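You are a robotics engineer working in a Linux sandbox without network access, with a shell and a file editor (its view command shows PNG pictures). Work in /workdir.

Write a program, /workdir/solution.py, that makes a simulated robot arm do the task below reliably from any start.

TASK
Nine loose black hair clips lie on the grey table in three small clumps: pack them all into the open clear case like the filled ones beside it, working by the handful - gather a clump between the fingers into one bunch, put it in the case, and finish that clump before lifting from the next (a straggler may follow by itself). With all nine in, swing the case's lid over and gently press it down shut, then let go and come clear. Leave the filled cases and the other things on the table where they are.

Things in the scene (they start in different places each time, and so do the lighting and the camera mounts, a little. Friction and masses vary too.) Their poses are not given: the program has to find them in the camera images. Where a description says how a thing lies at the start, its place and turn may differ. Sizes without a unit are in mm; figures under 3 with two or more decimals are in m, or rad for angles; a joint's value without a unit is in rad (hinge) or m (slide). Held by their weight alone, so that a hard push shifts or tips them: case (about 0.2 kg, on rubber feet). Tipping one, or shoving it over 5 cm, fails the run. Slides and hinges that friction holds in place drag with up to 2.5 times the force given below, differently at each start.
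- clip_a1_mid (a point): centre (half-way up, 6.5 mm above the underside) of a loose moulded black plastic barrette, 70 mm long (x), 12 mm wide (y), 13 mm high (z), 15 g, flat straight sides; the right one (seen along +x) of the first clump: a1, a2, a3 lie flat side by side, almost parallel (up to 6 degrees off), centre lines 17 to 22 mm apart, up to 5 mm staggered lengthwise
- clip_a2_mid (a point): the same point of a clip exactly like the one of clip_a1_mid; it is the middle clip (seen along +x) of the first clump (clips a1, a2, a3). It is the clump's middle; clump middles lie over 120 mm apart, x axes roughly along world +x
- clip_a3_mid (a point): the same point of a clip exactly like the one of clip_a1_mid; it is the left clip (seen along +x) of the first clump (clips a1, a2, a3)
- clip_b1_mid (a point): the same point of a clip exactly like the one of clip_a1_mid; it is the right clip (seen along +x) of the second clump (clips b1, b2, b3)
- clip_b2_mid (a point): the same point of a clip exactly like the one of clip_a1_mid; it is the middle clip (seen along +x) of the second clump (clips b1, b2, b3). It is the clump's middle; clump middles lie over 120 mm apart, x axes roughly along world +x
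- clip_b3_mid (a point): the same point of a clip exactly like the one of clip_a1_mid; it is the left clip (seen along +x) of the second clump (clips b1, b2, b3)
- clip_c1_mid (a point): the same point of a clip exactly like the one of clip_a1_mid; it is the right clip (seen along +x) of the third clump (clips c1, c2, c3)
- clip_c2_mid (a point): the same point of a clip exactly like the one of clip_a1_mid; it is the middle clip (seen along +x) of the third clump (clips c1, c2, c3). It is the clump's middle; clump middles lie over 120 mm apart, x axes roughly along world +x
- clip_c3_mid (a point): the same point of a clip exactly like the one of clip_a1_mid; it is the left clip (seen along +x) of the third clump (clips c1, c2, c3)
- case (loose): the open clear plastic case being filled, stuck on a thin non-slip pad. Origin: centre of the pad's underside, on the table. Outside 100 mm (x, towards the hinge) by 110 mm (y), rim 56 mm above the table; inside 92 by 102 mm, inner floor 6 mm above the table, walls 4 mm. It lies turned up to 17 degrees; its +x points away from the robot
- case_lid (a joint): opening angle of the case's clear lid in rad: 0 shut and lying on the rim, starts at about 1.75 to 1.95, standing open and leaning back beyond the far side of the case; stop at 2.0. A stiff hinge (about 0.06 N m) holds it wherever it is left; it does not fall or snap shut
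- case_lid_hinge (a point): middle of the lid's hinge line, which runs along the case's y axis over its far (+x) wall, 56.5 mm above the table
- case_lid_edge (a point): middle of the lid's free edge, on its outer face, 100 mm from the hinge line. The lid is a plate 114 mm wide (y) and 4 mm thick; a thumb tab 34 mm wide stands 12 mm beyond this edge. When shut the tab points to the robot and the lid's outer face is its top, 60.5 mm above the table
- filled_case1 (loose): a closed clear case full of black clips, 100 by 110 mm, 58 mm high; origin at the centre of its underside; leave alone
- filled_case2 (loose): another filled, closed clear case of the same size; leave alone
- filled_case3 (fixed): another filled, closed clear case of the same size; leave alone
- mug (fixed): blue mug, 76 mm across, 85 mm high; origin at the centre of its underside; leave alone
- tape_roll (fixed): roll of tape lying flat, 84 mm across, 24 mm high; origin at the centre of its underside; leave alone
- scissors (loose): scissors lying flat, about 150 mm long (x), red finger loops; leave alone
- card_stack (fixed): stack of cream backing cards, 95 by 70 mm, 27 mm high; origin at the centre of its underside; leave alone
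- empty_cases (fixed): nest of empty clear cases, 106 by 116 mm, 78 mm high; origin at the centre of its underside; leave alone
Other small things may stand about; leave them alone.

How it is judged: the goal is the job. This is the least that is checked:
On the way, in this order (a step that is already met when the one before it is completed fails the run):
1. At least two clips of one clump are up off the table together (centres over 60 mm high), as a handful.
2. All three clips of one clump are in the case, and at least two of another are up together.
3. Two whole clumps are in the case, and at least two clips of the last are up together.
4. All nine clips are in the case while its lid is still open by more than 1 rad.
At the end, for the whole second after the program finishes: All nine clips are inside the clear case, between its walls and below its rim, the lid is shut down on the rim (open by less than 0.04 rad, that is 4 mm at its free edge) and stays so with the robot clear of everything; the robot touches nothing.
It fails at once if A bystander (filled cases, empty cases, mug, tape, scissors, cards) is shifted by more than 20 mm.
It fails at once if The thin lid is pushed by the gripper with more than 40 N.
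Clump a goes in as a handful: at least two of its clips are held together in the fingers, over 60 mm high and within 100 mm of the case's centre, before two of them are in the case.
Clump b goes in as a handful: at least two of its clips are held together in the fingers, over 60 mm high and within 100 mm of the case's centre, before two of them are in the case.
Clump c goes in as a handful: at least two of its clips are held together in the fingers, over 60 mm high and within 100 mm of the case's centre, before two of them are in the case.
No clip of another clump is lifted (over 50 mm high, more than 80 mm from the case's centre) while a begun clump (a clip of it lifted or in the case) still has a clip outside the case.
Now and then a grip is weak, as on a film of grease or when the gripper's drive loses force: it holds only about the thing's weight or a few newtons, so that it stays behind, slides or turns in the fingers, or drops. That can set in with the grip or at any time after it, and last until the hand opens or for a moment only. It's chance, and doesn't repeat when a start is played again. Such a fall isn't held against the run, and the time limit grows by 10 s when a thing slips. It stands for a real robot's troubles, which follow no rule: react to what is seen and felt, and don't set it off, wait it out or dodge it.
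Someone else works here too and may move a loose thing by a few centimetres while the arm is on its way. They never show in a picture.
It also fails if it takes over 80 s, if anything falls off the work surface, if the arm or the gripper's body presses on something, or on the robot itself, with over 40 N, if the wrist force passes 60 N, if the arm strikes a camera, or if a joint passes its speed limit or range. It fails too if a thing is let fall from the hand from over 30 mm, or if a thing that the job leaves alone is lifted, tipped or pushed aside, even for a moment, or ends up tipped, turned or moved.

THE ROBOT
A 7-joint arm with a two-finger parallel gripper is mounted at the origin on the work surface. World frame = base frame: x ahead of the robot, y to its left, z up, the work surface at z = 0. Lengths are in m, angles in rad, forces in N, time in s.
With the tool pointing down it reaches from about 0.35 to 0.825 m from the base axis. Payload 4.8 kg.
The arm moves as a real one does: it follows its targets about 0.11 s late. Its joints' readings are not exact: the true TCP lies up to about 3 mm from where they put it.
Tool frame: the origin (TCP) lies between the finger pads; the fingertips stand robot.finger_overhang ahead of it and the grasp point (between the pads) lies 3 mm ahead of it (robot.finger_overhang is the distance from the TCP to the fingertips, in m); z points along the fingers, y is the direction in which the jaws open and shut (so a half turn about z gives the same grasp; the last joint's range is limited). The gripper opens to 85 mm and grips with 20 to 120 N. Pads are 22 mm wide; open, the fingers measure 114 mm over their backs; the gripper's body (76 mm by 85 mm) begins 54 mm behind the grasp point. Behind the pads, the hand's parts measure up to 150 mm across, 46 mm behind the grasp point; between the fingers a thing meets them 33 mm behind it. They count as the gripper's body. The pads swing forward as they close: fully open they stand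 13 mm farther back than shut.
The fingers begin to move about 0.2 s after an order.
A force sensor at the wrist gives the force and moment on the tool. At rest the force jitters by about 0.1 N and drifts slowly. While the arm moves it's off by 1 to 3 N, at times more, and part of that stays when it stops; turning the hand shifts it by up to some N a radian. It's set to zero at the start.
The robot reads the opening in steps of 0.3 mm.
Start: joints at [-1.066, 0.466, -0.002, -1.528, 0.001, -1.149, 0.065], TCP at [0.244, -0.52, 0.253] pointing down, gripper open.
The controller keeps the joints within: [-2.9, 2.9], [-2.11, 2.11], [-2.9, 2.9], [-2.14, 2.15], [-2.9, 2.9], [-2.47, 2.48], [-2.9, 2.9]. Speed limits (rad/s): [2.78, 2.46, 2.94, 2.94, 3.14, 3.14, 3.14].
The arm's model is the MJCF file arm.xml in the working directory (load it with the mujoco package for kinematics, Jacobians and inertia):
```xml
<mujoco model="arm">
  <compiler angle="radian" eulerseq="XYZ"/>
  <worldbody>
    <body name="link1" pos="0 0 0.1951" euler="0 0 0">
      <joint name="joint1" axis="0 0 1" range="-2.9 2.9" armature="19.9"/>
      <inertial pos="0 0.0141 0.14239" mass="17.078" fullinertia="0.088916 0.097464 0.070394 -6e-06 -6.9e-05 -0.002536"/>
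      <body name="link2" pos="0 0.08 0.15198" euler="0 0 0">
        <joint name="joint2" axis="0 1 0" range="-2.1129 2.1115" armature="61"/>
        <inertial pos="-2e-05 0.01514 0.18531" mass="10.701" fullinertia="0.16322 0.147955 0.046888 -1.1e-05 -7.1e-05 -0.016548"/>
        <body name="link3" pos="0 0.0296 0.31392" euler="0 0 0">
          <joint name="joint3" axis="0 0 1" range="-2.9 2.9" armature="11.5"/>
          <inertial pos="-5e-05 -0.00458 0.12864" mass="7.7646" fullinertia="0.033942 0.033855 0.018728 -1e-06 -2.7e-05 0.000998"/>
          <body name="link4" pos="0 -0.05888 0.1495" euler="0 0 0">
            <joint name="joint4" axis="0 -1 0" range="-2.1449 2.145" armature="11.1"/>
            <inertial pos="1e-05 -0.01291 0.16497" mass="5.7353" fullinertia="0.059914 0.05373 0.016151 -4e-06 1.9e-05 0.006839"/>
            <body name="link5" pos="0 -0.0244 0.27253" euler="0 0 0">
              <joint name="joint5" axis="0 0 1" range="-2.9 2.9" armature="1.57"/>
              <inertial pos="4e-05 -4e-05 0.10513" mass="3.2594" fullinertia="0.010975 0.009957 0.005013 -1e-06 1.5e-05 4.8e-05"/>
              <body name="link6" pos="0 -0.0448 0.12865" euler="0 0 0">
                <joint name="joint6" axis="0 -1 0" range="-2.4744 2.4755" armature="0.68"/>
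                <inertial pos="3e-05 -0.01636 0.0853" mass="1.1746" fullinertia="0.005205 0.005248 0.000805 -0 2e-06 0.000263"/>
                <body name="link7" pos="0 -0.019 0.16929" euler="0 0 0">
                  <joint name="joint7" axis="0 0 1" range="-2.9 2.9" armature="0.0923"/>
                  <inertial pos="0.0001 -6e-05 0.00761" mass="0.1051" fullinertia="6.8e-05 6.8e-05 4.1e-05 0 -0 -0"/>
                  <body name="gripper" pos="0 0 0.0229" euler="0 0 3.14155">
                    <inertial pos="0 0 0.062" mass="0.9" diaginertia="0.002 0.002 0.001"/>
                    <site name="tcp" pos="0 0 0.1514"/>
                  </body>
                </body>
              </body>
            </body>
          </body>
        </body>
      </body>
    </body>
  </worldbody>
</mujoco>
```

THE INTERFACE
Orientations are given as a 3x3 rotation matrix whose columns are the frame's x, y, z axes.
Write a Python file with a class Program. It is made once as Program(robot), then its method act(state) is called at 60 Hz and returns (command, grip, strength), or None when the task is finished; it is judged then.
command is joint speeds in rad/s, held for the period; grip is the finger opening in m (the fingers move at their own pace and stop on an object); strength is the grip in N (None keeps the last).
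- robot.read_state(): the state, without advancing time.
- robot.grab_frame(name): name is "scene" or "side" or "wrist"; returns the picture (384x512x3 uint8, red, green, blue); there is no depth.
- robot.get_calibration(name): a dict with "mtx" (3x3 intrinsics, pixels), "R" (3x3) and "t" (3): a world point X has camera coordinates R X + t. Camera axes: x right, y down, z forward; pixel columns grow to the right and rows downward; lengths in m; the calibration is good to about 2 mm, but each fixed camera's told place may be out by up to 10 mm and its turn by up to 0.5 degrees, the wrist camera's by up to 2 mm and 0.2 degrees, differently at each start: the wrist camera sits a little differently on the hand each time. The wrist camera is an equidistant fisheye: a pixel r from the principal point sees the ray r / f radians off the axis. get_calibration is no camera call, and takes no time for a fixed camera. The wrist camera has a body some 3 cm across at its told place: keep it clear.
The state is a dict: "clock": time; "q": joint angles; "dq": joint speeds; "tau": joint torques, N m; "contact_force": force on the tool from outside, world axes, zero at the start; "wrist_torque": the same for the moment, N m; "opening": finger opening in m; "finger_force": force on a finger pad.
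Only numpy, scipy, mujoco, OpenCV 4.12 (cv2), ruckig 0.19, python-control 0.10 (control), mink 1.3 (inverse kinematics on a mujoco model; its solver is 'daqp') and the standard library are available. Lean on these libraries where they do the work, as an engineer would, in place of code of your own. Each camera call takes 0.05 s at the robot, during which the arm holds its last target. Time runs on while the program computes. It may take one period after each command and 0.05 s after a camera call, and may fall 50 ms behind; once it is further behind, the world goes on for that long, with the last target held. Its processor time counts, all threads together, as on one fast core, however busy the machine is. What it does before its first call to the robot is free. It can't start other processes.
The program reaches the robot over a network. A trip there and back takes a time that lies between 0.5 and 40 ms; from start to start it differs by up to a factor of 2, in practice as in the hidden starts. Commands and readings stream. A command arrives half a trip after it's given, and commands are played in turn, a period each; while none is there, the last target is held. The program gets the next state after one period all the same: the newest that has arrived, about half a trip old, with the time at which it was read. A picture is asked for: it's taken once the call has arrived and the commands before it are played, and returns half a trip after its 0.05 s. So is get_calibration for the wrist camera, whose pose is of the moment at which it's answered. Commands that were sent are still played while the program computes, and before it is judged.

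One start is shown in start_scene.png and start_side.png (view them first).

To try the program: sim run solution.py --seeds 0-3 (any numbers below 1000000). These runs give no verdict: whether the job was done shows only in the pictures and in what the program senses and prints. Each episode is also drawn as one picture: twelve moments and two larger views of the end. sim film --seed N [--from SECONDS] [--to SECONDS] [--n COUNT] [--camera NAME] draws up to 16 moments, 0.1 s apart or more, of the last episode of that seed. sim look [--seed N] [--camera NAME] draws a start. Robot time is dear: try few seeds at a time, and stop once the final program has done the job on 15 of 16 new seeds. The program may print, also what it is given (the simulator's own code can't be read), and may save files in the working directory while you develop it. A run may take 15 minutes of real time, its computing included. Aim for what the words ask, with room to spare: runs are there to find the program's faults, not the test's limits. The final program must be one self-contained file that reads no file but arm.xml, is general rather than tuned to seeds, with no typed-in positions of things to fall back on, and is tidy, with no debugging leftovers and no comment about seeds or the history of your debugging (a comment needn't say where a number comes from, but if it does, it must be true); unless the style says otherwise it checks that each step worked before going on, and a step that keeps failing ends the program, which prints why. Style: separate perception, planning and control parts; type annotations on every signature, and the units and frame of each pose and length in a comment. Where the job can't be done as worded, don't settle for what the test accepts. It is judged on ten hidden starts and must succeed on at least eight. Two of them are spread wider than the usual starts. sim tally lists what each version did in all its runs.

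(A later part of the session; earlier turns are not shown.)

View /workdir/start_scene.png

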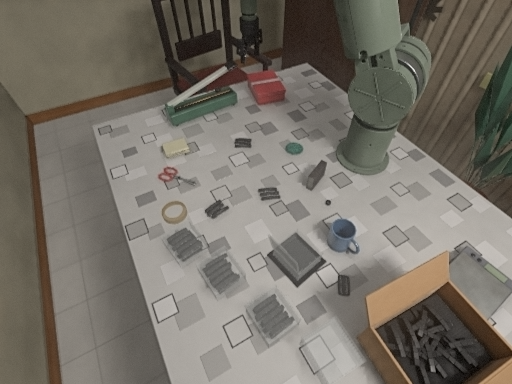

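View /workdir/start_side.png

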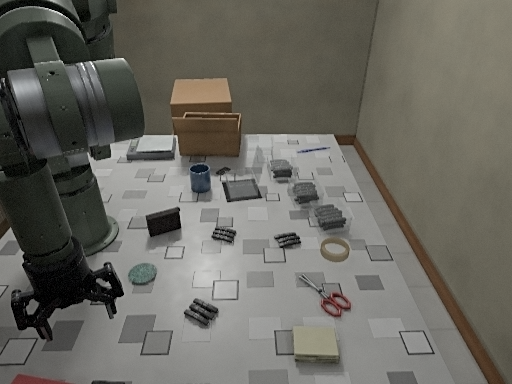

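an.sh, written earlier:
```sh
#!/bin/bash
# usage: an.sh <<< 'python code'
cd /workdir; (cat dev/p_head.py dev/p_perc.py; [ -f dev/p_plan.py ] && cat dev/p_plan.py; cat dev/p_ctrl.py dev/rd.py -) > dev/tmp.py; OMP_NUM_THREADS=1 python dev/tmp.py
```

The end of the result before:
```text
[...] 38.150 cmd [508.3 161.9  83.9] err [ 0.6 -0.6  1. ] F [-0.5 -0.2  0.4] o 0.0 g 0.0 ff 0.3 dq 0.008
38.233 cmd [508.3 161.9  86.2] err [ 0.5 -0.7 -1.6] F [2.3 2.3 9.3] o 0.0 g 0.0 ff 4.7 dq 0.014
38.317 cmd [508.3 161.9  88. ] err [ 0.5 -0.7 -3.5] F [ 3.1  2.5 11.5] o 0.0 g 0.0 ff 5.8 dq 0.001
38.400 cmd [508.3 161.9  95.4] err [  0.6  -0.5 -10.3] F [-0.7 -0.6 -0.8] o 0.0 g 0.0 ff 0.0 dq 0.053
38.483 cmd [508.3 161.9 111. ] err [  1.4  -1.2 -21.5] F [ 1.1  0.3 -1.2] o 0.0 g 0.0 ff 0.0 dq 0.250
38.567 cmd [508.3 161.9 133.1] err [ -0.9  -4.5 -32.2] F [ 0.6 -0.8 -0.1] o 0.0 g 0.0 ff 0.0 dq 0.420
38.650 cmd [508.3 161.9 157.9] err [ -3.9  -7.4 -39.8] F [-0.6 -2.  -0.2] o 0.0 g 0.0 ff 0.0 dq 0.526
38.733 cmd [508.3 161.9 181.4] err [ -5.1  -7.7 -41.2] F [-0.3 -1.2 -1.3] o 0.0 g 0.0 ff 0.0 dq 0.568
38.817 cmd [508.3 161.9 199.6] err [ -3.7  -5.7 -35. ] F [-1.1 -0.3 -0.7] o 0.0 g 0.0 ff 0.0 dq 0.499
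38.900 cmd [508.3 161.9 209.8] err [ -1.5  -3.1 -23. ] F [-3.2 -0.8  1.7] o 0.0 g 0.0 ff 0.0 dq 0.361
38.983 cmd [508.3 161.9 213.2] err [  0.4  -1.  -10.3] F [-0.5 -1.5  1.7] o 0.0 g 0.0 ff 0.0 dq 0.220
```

```bash
cd /workdir && dev/an.sh <<'E'
S,T=load('0.4511'); trace(T,5.4,7.0,3); print(); trace(T,7.9,8.3,3);print(); trace(T,11.9,13.4,3)
S,T=load('0.4041'); print(); trace(T,5.5,7.3,3)
ims=[]
for k in ['0.4511','0.4041']:
    S,T=load(k); ims+=[cv2.resize(S[i]['im'][110:330,190:410,::-1],None,fx=2.5,fy=2.5,interpolation=cv2.INTER_CUBIC) for i in (2,5,8)]
sheet([cv2.convertScaleAbs(i,alpha=1.5) for i in ims],3)
E
```

View /workdir/pics/v0.png

```text
5.400 cmd [520.  -66.8  17.2] err [-1.2  1.3  3.7] F [-0.1  0.2  0.2] o 84.9 g 85.0 ff 0.0 dq 0.078
5.450 cmd [520.  -66.8  16. ] err [-1.7  1.3  2.9] F [ 0.3 -0.2  0.2] o 84.9 g 85.0 ff 0.0 dq 0.075
5.500 cmd [520.  -66.8  14.7] err [-2.1  1.4  2.3] F [-0.3 -0.3 -0.6] o 84.9 g 85.0 ff 0.0 dq 0.066
5.550 cmd [520.  -66.8  14. ] err [-2.4  1.4  1.4] F [ 0.4 -0.3 -1. ] o 84.9 g 85.0 ff 0.0 dq 0.059
5.600 cmd [520.  -66.8  13.8] err [-2.4  1.4  0.2] F [-0.2  0.1 -0.3] o 84.9 g 85.0 ff 0.0 dq 0.052
5.650 cmd [520.  -66.8  13.6] err [-2.   1.4 -0.6] F [-0.   0.  -0.1] o 84.9 g 85.0 ff 0.0 dq 0.042
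5.700 cmd [520.  -66.8  13.4] err [-1.2  1.3 -0.8] F [-0.6  0.5  0.1] o 84.9 g 85.0 ff 0.0 dq 0.037
5.750 cmd [520.  -66.8  13.2] err [-0.1  1.3 -0.5] F [0.1 0.3 0.2] o 84.9 g 85.0 ff 0.0 dq 0.031
5.800 cmd [520.  -66.8  13. ] err [ 0.8  1.2 -0. ] F [-0.2 -0.1 -0.5] o 84.9 g 85.0 ff 0.0 dq 0.022
5.850 cmd [520.  -66.8  12.8] err [1.5 1.2 0.4] F [-0.2  0.  -0.2] o 84.9 g 85.0 ff 0.0 dq 0.009
5.900 cmd [520.  -66.8  12.6] err [1.7 0.9 0.6] F [-0.6  0.3 -0.5] o 84.9 g 85.0 ff 0.0 dq 0.012
5.950 cmd [520.  -66.8  12.4] err [1.8 0.5 0.8] F [-0.2  0.  -0.5] o 84.9 g 85.0 ff 0.0 dq 0.016
6.000 cmd [520.  -66.8  12.2] err [2.  0.1 1. ] F [-0.8  0.  -0.6] o 84.9 g 85.0 ff 0.0 dq 0.016
6.050 cmd [520.  -66.8  12. ] err [ 2.2 -0.3  1.2] F [-0.6 -0.  -0.1] o 84.9 g 85.0 ff 0.0 dq 0.015
6.100 cmd [520.  -66.8  11.8] err [ 2.4 -0.7  1.4] F [-0.2  0.  -0.3] o 84.9 g 85.0 ff 0.0 dq 0.013
6.150 cmd [520.  -66.8  11.6] err [ 2.6 -0.9  1.6] F [-0.5  0.1 -0.4] o 84.9 g 85.0 ff 0.0 dq 0.017
6.200 cmd [520.  -66.8  11.4] err [ 2.8 -1.   1.8] F [-0.4 -0.1 -0.1] o 84.9 g 85.0 ff 0.0 dq 0.014
6.250 cmd [520.  -66.8  11.2] err [ 3.1 -1.   2. ] F [-0.6  0.3  0. ] o 84.9 g 85.0 ff 0.0 dq 0.018
6.300 cmd [520.  -66.8  11. ] err [ 3.4 -1.   2.2] F [-0.4  0.1  0. ] o 84.9 g 85.0 ff 0.0 dq 0.017
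6.350 cmd [520.  -66.8  10.8] err [ 3.7 -1.1  2.4] F [-0.4  0.6 -0.5] o 84.9 g 85.0 ff 0.0 dq 0.019
6.400 cmd [520.  -66.8  10.6] err [ 4.1 -1.1  2.6] F [ 0.1  0.5 -0.6] o 84.9 g 85.0 ff 0.0 dq 0.021
6.450 cmd [520.  -66.8  10.4] err [ 3.9 -1.1  2.6] F [ 0.1 -0.1 -0.1] o 84.9 g 85.0 ff 0.0 dq 0.030
6.500 cmd [520.  -66.8  10.2] err [ 2.8 -1.   2.4] F [-0.4 -0.   0.1] o 84.9 g 85.0 ff 0.0 dq 0.051
6.550 cmd [520.  -66.8  10. ] err [ 1.3 -0.9  2. ] F [-0.6  0.3 -0.4] o 84.9 g 85.0 ff 0.0 dq 0.055
6.600 cmd [520.  -66.8   9.8] err [-0.1 -0.8  1.6] F [-0.1  0.1  0.7] o 84.9 g 85.0 ff 0.0 dq 0.046
6.650 cmd [520.  -66.8   9.6] err [-1.2 -0.8  1.4] F [-0.2  0.7 -0.5] o 84.9 g 85.0 ff 0.0 dq 0.027
6.700 cmd [520.  -66.8   9.4] err [-1.6 -0.7  1.4] F [-0.5  0.3 -0.2] o 84.9 g 85.0 ff 0.0 dq 0.012
6.750 cmd [520.  -66.8   9.2] err [-1.6 -0.7  1.6] F [0.  0.3 0. ] o 84.9 g 85.0 ff 0.0 dq 0.006
6.800 cmd [520.  -66.8   9. ] err [-1.6 -0.8  1.7] F [-0.1 -0.1 -0.1] o 84.9 g 85.0 ff 0.0 dq 0.023
6.850 cmd [520.  -66.8   8.8] err [-1.6 -0.7  1.8] F [-0.3  0.   0.3] o 84.9 g 85.0 ff 0.4 dq 0.010
6.900 cmd [520.  -66.8  12.1] err [-1.7 -0.8 -1.8] F [-0.2  0.6 30.1] o 85.2 g 85.0 ff 15.3 dq 0.007
6.950 cmd [520.  -66.8  13.1] err [-1.7 -0.8 -2.8] F [-0.5  1.2 38.6] o 85.2 g 85.0 ff 19.4 dq 0.001
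7.000 cmd [520.  -66.8  15.3] err [-1.6 -0.8 -4.8] F [ 1.  -0.4 15. ] o 85.2 g 85.0 ff 7.7 dq 0.016

7.900 cmd [520.  -66.8  25. ] err [3.1 1.1 1.9] F [-0.3 -0.2 -0.4] o 45.9 g 23.2 ff 0.0 dq 0.002
7.950 cmd [520.  -66.8  25. ] err [3.1 1.1 1.9] F [-0.3 -0.2 -0.4] o 40.8 g 18.2 ff 0.0 dq 0.001
8.000 cmd [520.  -66.8  25. ] err [3.1 1.1 1.9] F [-0.6  0.3  5.9] o 35.9 g 13.2 ff 4.3 dq 0.007
8.050 cmd [520.  -66.8  25. ] err [3.1 1.  2. ] F [-1.3  0.5 18.5] o 35.3 g 8.2 ff 21.8 dq 0.003
8.100 cmd [520.  -66.8  25. ] err [3.1 1.  1.9] F [-1.1 -0.  19. ] o 35.3 g 0.0 ff 21.9 dq 0.003
8.150 cmd [520.  -66.8  25.3] err [3.  1.  1.6] F [ 5.2 -1.1 25.3] o 35.3 g 0.0 ff 22.5 dq 0.020
8.200 cmd [520.  -66.8  26.8] err [2.8 1.  0.1] F [ 5.4 -1.9 26.1] o 35.3 g 0.0 ff 22.6 dq 0.011
8.250 cmd [520.  -66.8  30.4] err [ 2.3  1.1 -3.3] F [-0.5  0.2 -1.2] o 35.3 g 0.0 ff 22.2 dq 0.033
8.300 cmd [520.  -66.8  36.7] err [ 1.9  1.1 -8.7] F [-1.1  0.2 -0.6] o 35.3 g 0.0 ff 22.2 dq 0.076

11.908 cmd [517.2 165.7  87.1] err [ 1.5  0.7 15.9] F [ 0.9 -1.   0. ] o 35.3 g 0.0 ff 22.2 dq 0.199
11.958 cmd [517.2 165.5  82.1] err [ 1.4  1.  16.7] F [ 0.4  0.3 -1.3] o 35.3 g 0.0 ff 22.2 dq 0.195
12.008 cmd [517.2 165.4  77.1] err [ 1.1  0.8 16.5] F [ 0.6 -0.5 -1.7] o 35.3 g 0.0 ff 22.2 dq 0.201
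12.058 cmd [517.3 165.3  72.1] err [ 0.5  0.4 15.4] F [-0.2 -0.7 -1.2] o 35.3 g 0.0 ff 22.2 dq 0.233
12.108 cmd [517.3 165.1  67.1] err [-0.3 -0.3 13.8] F [-0.  -0.8  0.1] o 35.3 g 0.0 ff 22.2 dq 0.245
12.158 cmd [517.3 165.   62.1] err [-1.  -1.  12.2] F [ 0.1 -1.1 -0.6] o 35.3 g 0.0 ff 22.2 dq 0.241
12.208 cmd [517.3 164.9  57.1] err [-1.6 -1.5 10.9] F [-0.8 -1.2  0.2] o 35.3 g 0.0 ff 22.2 dq 0.225
12.258 cmd [517.4 164.7  52.1] err [-1.9 -1.8 10.2] F [-0.7 -0.3  0.6] o 35.3 g 0.0 ff 22.2 dq 0.206
12.308 cmd [517.4 164.6  47.2] err [-1.9 -1.7  9.8] F [-1.2 -0.2 -0.2] o 35.3 g 0.0 ff 22.2 dq 0.200
12.358 cmd [517.4 164.5  43.2] err [-1.8 -1.5  9.1] F [ 0.1 -0.7 -1.3] o 35.3 g 0.0 ff 22.2 dq 0.201
12.408 cmd [517.5 164.3  40.8] err [-1.6 -1.1  7.2] F [ 0.3 -0.7 -0.7] o 35.3 g 0.0 ff 22.2 dq 0.189
12.458 cmd [517.5 164.2  40. ] err [-1.3 -0.6  4.7] F [-0.1 -0.7 -1.9] o 35.3 g 0.0 ff 22.2 dq 0.148
12.508 cmd [517.5 164.1  40. ] err [-1.1 -0.4  2.6] F [-0.1 -0.4 -0.9] o 35.3 g 0.0 ff 22.2 dq 0.083
12.558 cmd [517.5 164.1  39.8] err [-1.1 -0.6  1.4] F [ 0.6 -0.4 -0.8] o 35.3 g 0.0 ff 22.2 dq 0.043
12.608 cmd [517.5 164.1  39. ] err [-1.3 -0.9  1.3] F [ 0.1 -0.7 -1. ] o 35.3 g 0.0 ff 22.2 dq 0.032
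12.658 cmd [517.5 164.1  38. ] err [-1.6 -1.3  1.5] F [-0.3 -0.9 -0.6] o 35.3 g 0.0 ff 22.2 dq 0.028
12.708 cmd [517.5 164.1  37. ] err [-1.7 -1.2  1.9] F [-0.1 -0.4 -0.8] o 35.3 g 0.0 ff 22.2 dq 0.032
12.758 cmd [517.5 164.1  36. ] err [-1.6 -1.   2.4] F [-0.2 -0.9 -0.8] o 35.3 g 0.0 ff 22.2 dq 0.042
12.808 cmd [517.5 164.1  35. ] err [-1.5 -0.7  2.9] F [-0.3 -0.6 -0.2] o 35.3 g 0.0 ff 22.2 dq 0.040
12.858 cmd [517.5 164.1  34. ] err [-1.4 -0.6  3.2] F [-0.5 -0.5 -0.7] o 35.3 g 0.0 ff 22.2 dq 0.038
12.908 cmd [517.5 164.1  33. ] err [-1.2 -0.4  3.3] F [ 0.2 -0.4 -0.9] o 35.3 g 0.0 ff 22.2 dq 0.043
12.958 cmd [517.5 164.1  34. ] err [-0.6 -0.1  1.4] F [ 0.5 -0.6 -0.7] o 35.3 g 37.0 ff 22.2 dq 0.051
13.008 cmd [517.5 164.1  34. ] err [0.1 0.2 0.4] F [ 0.1 -0.3 -0.8] o 35.3 g 40.3 ff 22.2 dq 0.054
13.058 cmd [517.5 164.1  34. ] err [ 0.4  0.3 -0.4] F [-10.6   0.7  24. ] o 35.3 g 40.3 ff 25.3 dq 0.025
13.108 cmd [517.5 164.1  34. ] err [ 0.5  0.3 -0.6] F [-22.8  -0.6  47.1] o 35.3 g 40.3 ff 28.0 dq 0.002
13.158 cmd [517.5 164.1  34. ] err [ 0.5  0.3 -0.6] F [-22.7  -0.7  46.2] o 35.3 g 40.3 ff 27.9 dq 0.001
13.208 cmd [517.5 164.1  34. ] err [ 0.7  0.3 -0.6] F [ 0.1 -0.2  0. ] o 39.6 g 40.3 ff 0.0 dq 0.014
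13.258 cmd [517.5 164.1  34. ] err [ 0.7  0.3 -0.7] F [-0.4 -0.9 -0.4] o 40.2 g 40.3 ff 0.0 dq 0.002
13.308 cmd [517.5 164.1  34. ] err [ 0.7  0.3 -0.7] F [-0.4 -0.7 -0.3] o 40.5 g 40.3 ff 0.0 dq 0.002
13.358 cmd [517.5 164.1  34.3] err [ 0.7  0.3 -1. ] F [-0.2 -0.7 -0.3] o 40.5 g 40.3 ff 0.0 dq 0.002

5.525 cmd [458.7 -35.9  19.7] err [3.2 0.3 5.2] F [ 0.5 -0.1 -0.4] o 81.5 g 81.6 ff 0.0 dq 0.060
5.575 cmd [458.7 -35.9  18.5] err [3.4 0.3 5.3] F [0.9 0.2 0.2] o 81.5 g 81.6 ff 0.0 dq 0.064
5.625 cmd [458.7 -35.9  17.2] err [3.5 0.3 5.2] F [ 0.5  0.1 -0. ] o 81.5 g 81.6 ff 0.0 dq 0.066
5.675 cmd [458.7 -35.9  16. ] err [3.6 0.3 4.8] F [ 0.8 -0.3  0.6] o 81.5 g 81.6 ff 0.0 dq 0.071
5.725 cmd [458.7 -35.9  14.7] err [3.6 0.3 4.5] F [ 0.7 -0.4  0.8] o 81.5 g 81.6 ff 0.0 dq 0.069
5.775 cmd [458.7 -35.9  13.5] err [3.7 0.3 4.2] F [ 0.1 -0.5  0.6] o 81.5 g 81.6 ff 0.0 dq 0.067
5.825 cmd [458.7 -35.9  15.2] err [3.9 0.3 1.1] F [ 0.3 -0.5  0.1] o 81.5 g 81.6 ff 0.0 dq 0.066
5.875 cmd [458.7 -35.9  15. ] err [3.6 0.3 0.3] F [ 0.8 -0.6 -0.1] o 81.5 g 81.6 ff 0.0 dq 0.024
5.925 cmd [458.7 -35.9  14.8] err [2.5 0.3 0.1] F [ 0.3 -0.7 -0. ] o 81.5 g 81.6 ff 0.0 dq 0.041
5.975 cmd [458.7 -35.9  14.6] err [ 0.8  0.3 -0.1] F [ 1.4 -0.9 -0.2] o 81.5 g 81.6 ff 0.0 dq 0.052
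6.025 cmd [458.7 -35.9  14.4] err [-0.6  0.3 -0.4] F [ 0.7 -0.2 -0.1] o 81.5 g 81.6 ff 0.0 dq 0.048
6.075 cmd [458.7 -35.9  14.2] err [-1.7  0.  -0.6] F [ 0.6  0.1 -0.2] o 81.5 g 81.6 ff 0.0 dq 0.031
6.125 cmd [458.7 -35.9  14. ] err [-2.4 -0.2 -0.6] F [ 0.3 -0.3 -0.5] o 81.5 g 81.6 ff 0.0 dq 0.011
6.175 cmd [458.7 -35.9  13.8] err [-2.5 -0.4 -0.4] F [ 0.8 -0.1 -0.5] o 81.5 g 81.6 ff 0.0 dq 0.020
6.225 cmd [458.7 -35.9  13.6] err [-2.4 -0.6 -0.2] F [ 1.  -0.   0.1] o 81.5 g 81.6 ff 0.0 dq 0.004
6.275 cmd [458.7 -35.9  13.4] err [-2.4 -0.6 -0. ] F [ 0.6 -0.2  0.1] o 81.5 g 81.6 ff 0.0 dq 0.002
6.325 cmd [458.7 -35.9  13.2] err [-2.4 -0.6  0.2] F [ 0.7 -0.2  0. ] o 81.5 g 81.6 ff 0.0 dq 0.000
6.375 cmd [458.7 -35.9  13. ] err [-2.4 -0.6  0.4] F [ 0.7 -0.2  0. ] o 81.5 g 81.6 ff 0.0 dq 0.001
6.425 cmd [458.7 -35.9  12.8] err [-2.4 -0.6  0.6] F [ 0.6 -0.3 -0.1] o 81.5 g 81.6 ff 0.0 dq 0.001
6.475 cmd [458.7 -35.9  12.6] err [-2.4 -0.6  0.8] F [ 0.6 -0.3  0. ] o 81.5 g 81.6 ff 0.0 dq 0.001
6.525 cmd [458.7 -35.9  12.4] err [-2.3 -0.6  1. ] F [ 0.7 -0.3  0.1] o 81.5 g 81.6 ff 0.0 dq 0.002
6.575 cmd [458.7 -35.9  12.2] err [-2.3 -0.6  1.2] F [ 0.7 -0.2  0. ] o 81.5 g 81.6 ff 0.0 dq 0.002
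6.625 cmd [458.7 -35.9  12. ] err [-2.3 -0.6  1.4] F [ 0.7 -0.2  0.2] o 81.5 g 81.6 ff 0.0 dq 0.002
6.675 cmd [458.7 -35.9  11.8] err [-2.3 -0.6  1.6] F [ 0.7 -0.4  0.2] o 81.5 g 81.6 ff 0.0 dq 0.002
6.725 cmd [458.7 -35.9  11.6] err [-2.1 -0.6  1.8] F [0.3 0.1 0.1] o 81.5 g 81.6 ff 0.0 dq 0.018
6.775 cmd [458.7 -35.9  11.4] err [-1.3 -0.6  1.9] F [ 0.4 -0.1 -0.4] o 81.5 g 81.6 ff 0.0 dq 0.034
6.825 cmd [458.7 -35.9  11.2] err [-0.4 -0.6  2. ] F [0.6 0.3 0.2] o 81.5 g 81.6 ff 0.0 dq 0.039
6.875 cmd [458.7 -35.9  11. ] err [ 0.4 -0.6  1.8] F [ 0.9  0.  -0.3] o 81.5 g 81.6 ff 0.0 dq 0.031
6.925 cmd [458.7 -35.9  10.8] err [ 0.9 -0.6  1.6] F [0.8 0.2 0.5] o 81.5 g 81.6 ff 0.0 dq 0.028
6.975 cmd [458.7 -35.9  10.6] err [ 1.2 -0.6  1.3] F [ 1.4 -0.5  0.1] o 81.5 g 81.6 ff 0.0 dq 0.024
7.025 cmd [458.7 -35.9  13.1] err [ 1.2 -0.7 -1.6] F [-0.6  1.6 34.1] o 81.5 g 81.6 ff 16.9 dq 0.011
7.075 cmd [458.7 -35.9  13.8] err [ 1.3 -0.7 -2.3] F [-7.8  3.4 52.2] o 81.5 g 81.6 ff 25.9 dq 0.003
7.125 cmd [458.7 -35.9  15.6] err [ 1.3 -0.6 -4. ] F [-8.5  1.7 26.8] o 81.5 g 81.6 ff 13.6 dq 0.012
7.175 cmd [458.7 -35.9  18. ] err [ 1.9 -0.6 -5.9] F [ 0.4 -0.4  0.2] o 81.5 g 81.6 ff 0.0 dq 0.039
7.225 cmd [458.7 -35.9  20.5] err [ 2.5 -0.4 -7.3] F [ 1.2 -0.4 -0.2] o 81.5 g 81.6 ff 0.0 dq 0.050
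7.275 cmd [458.7 -35.9  22.9] err [ 1.7 -0.3 -8.4] F [0.8 0.  0.2] o 81.5 g 81.6 ff 0.0 dq 0.143
```

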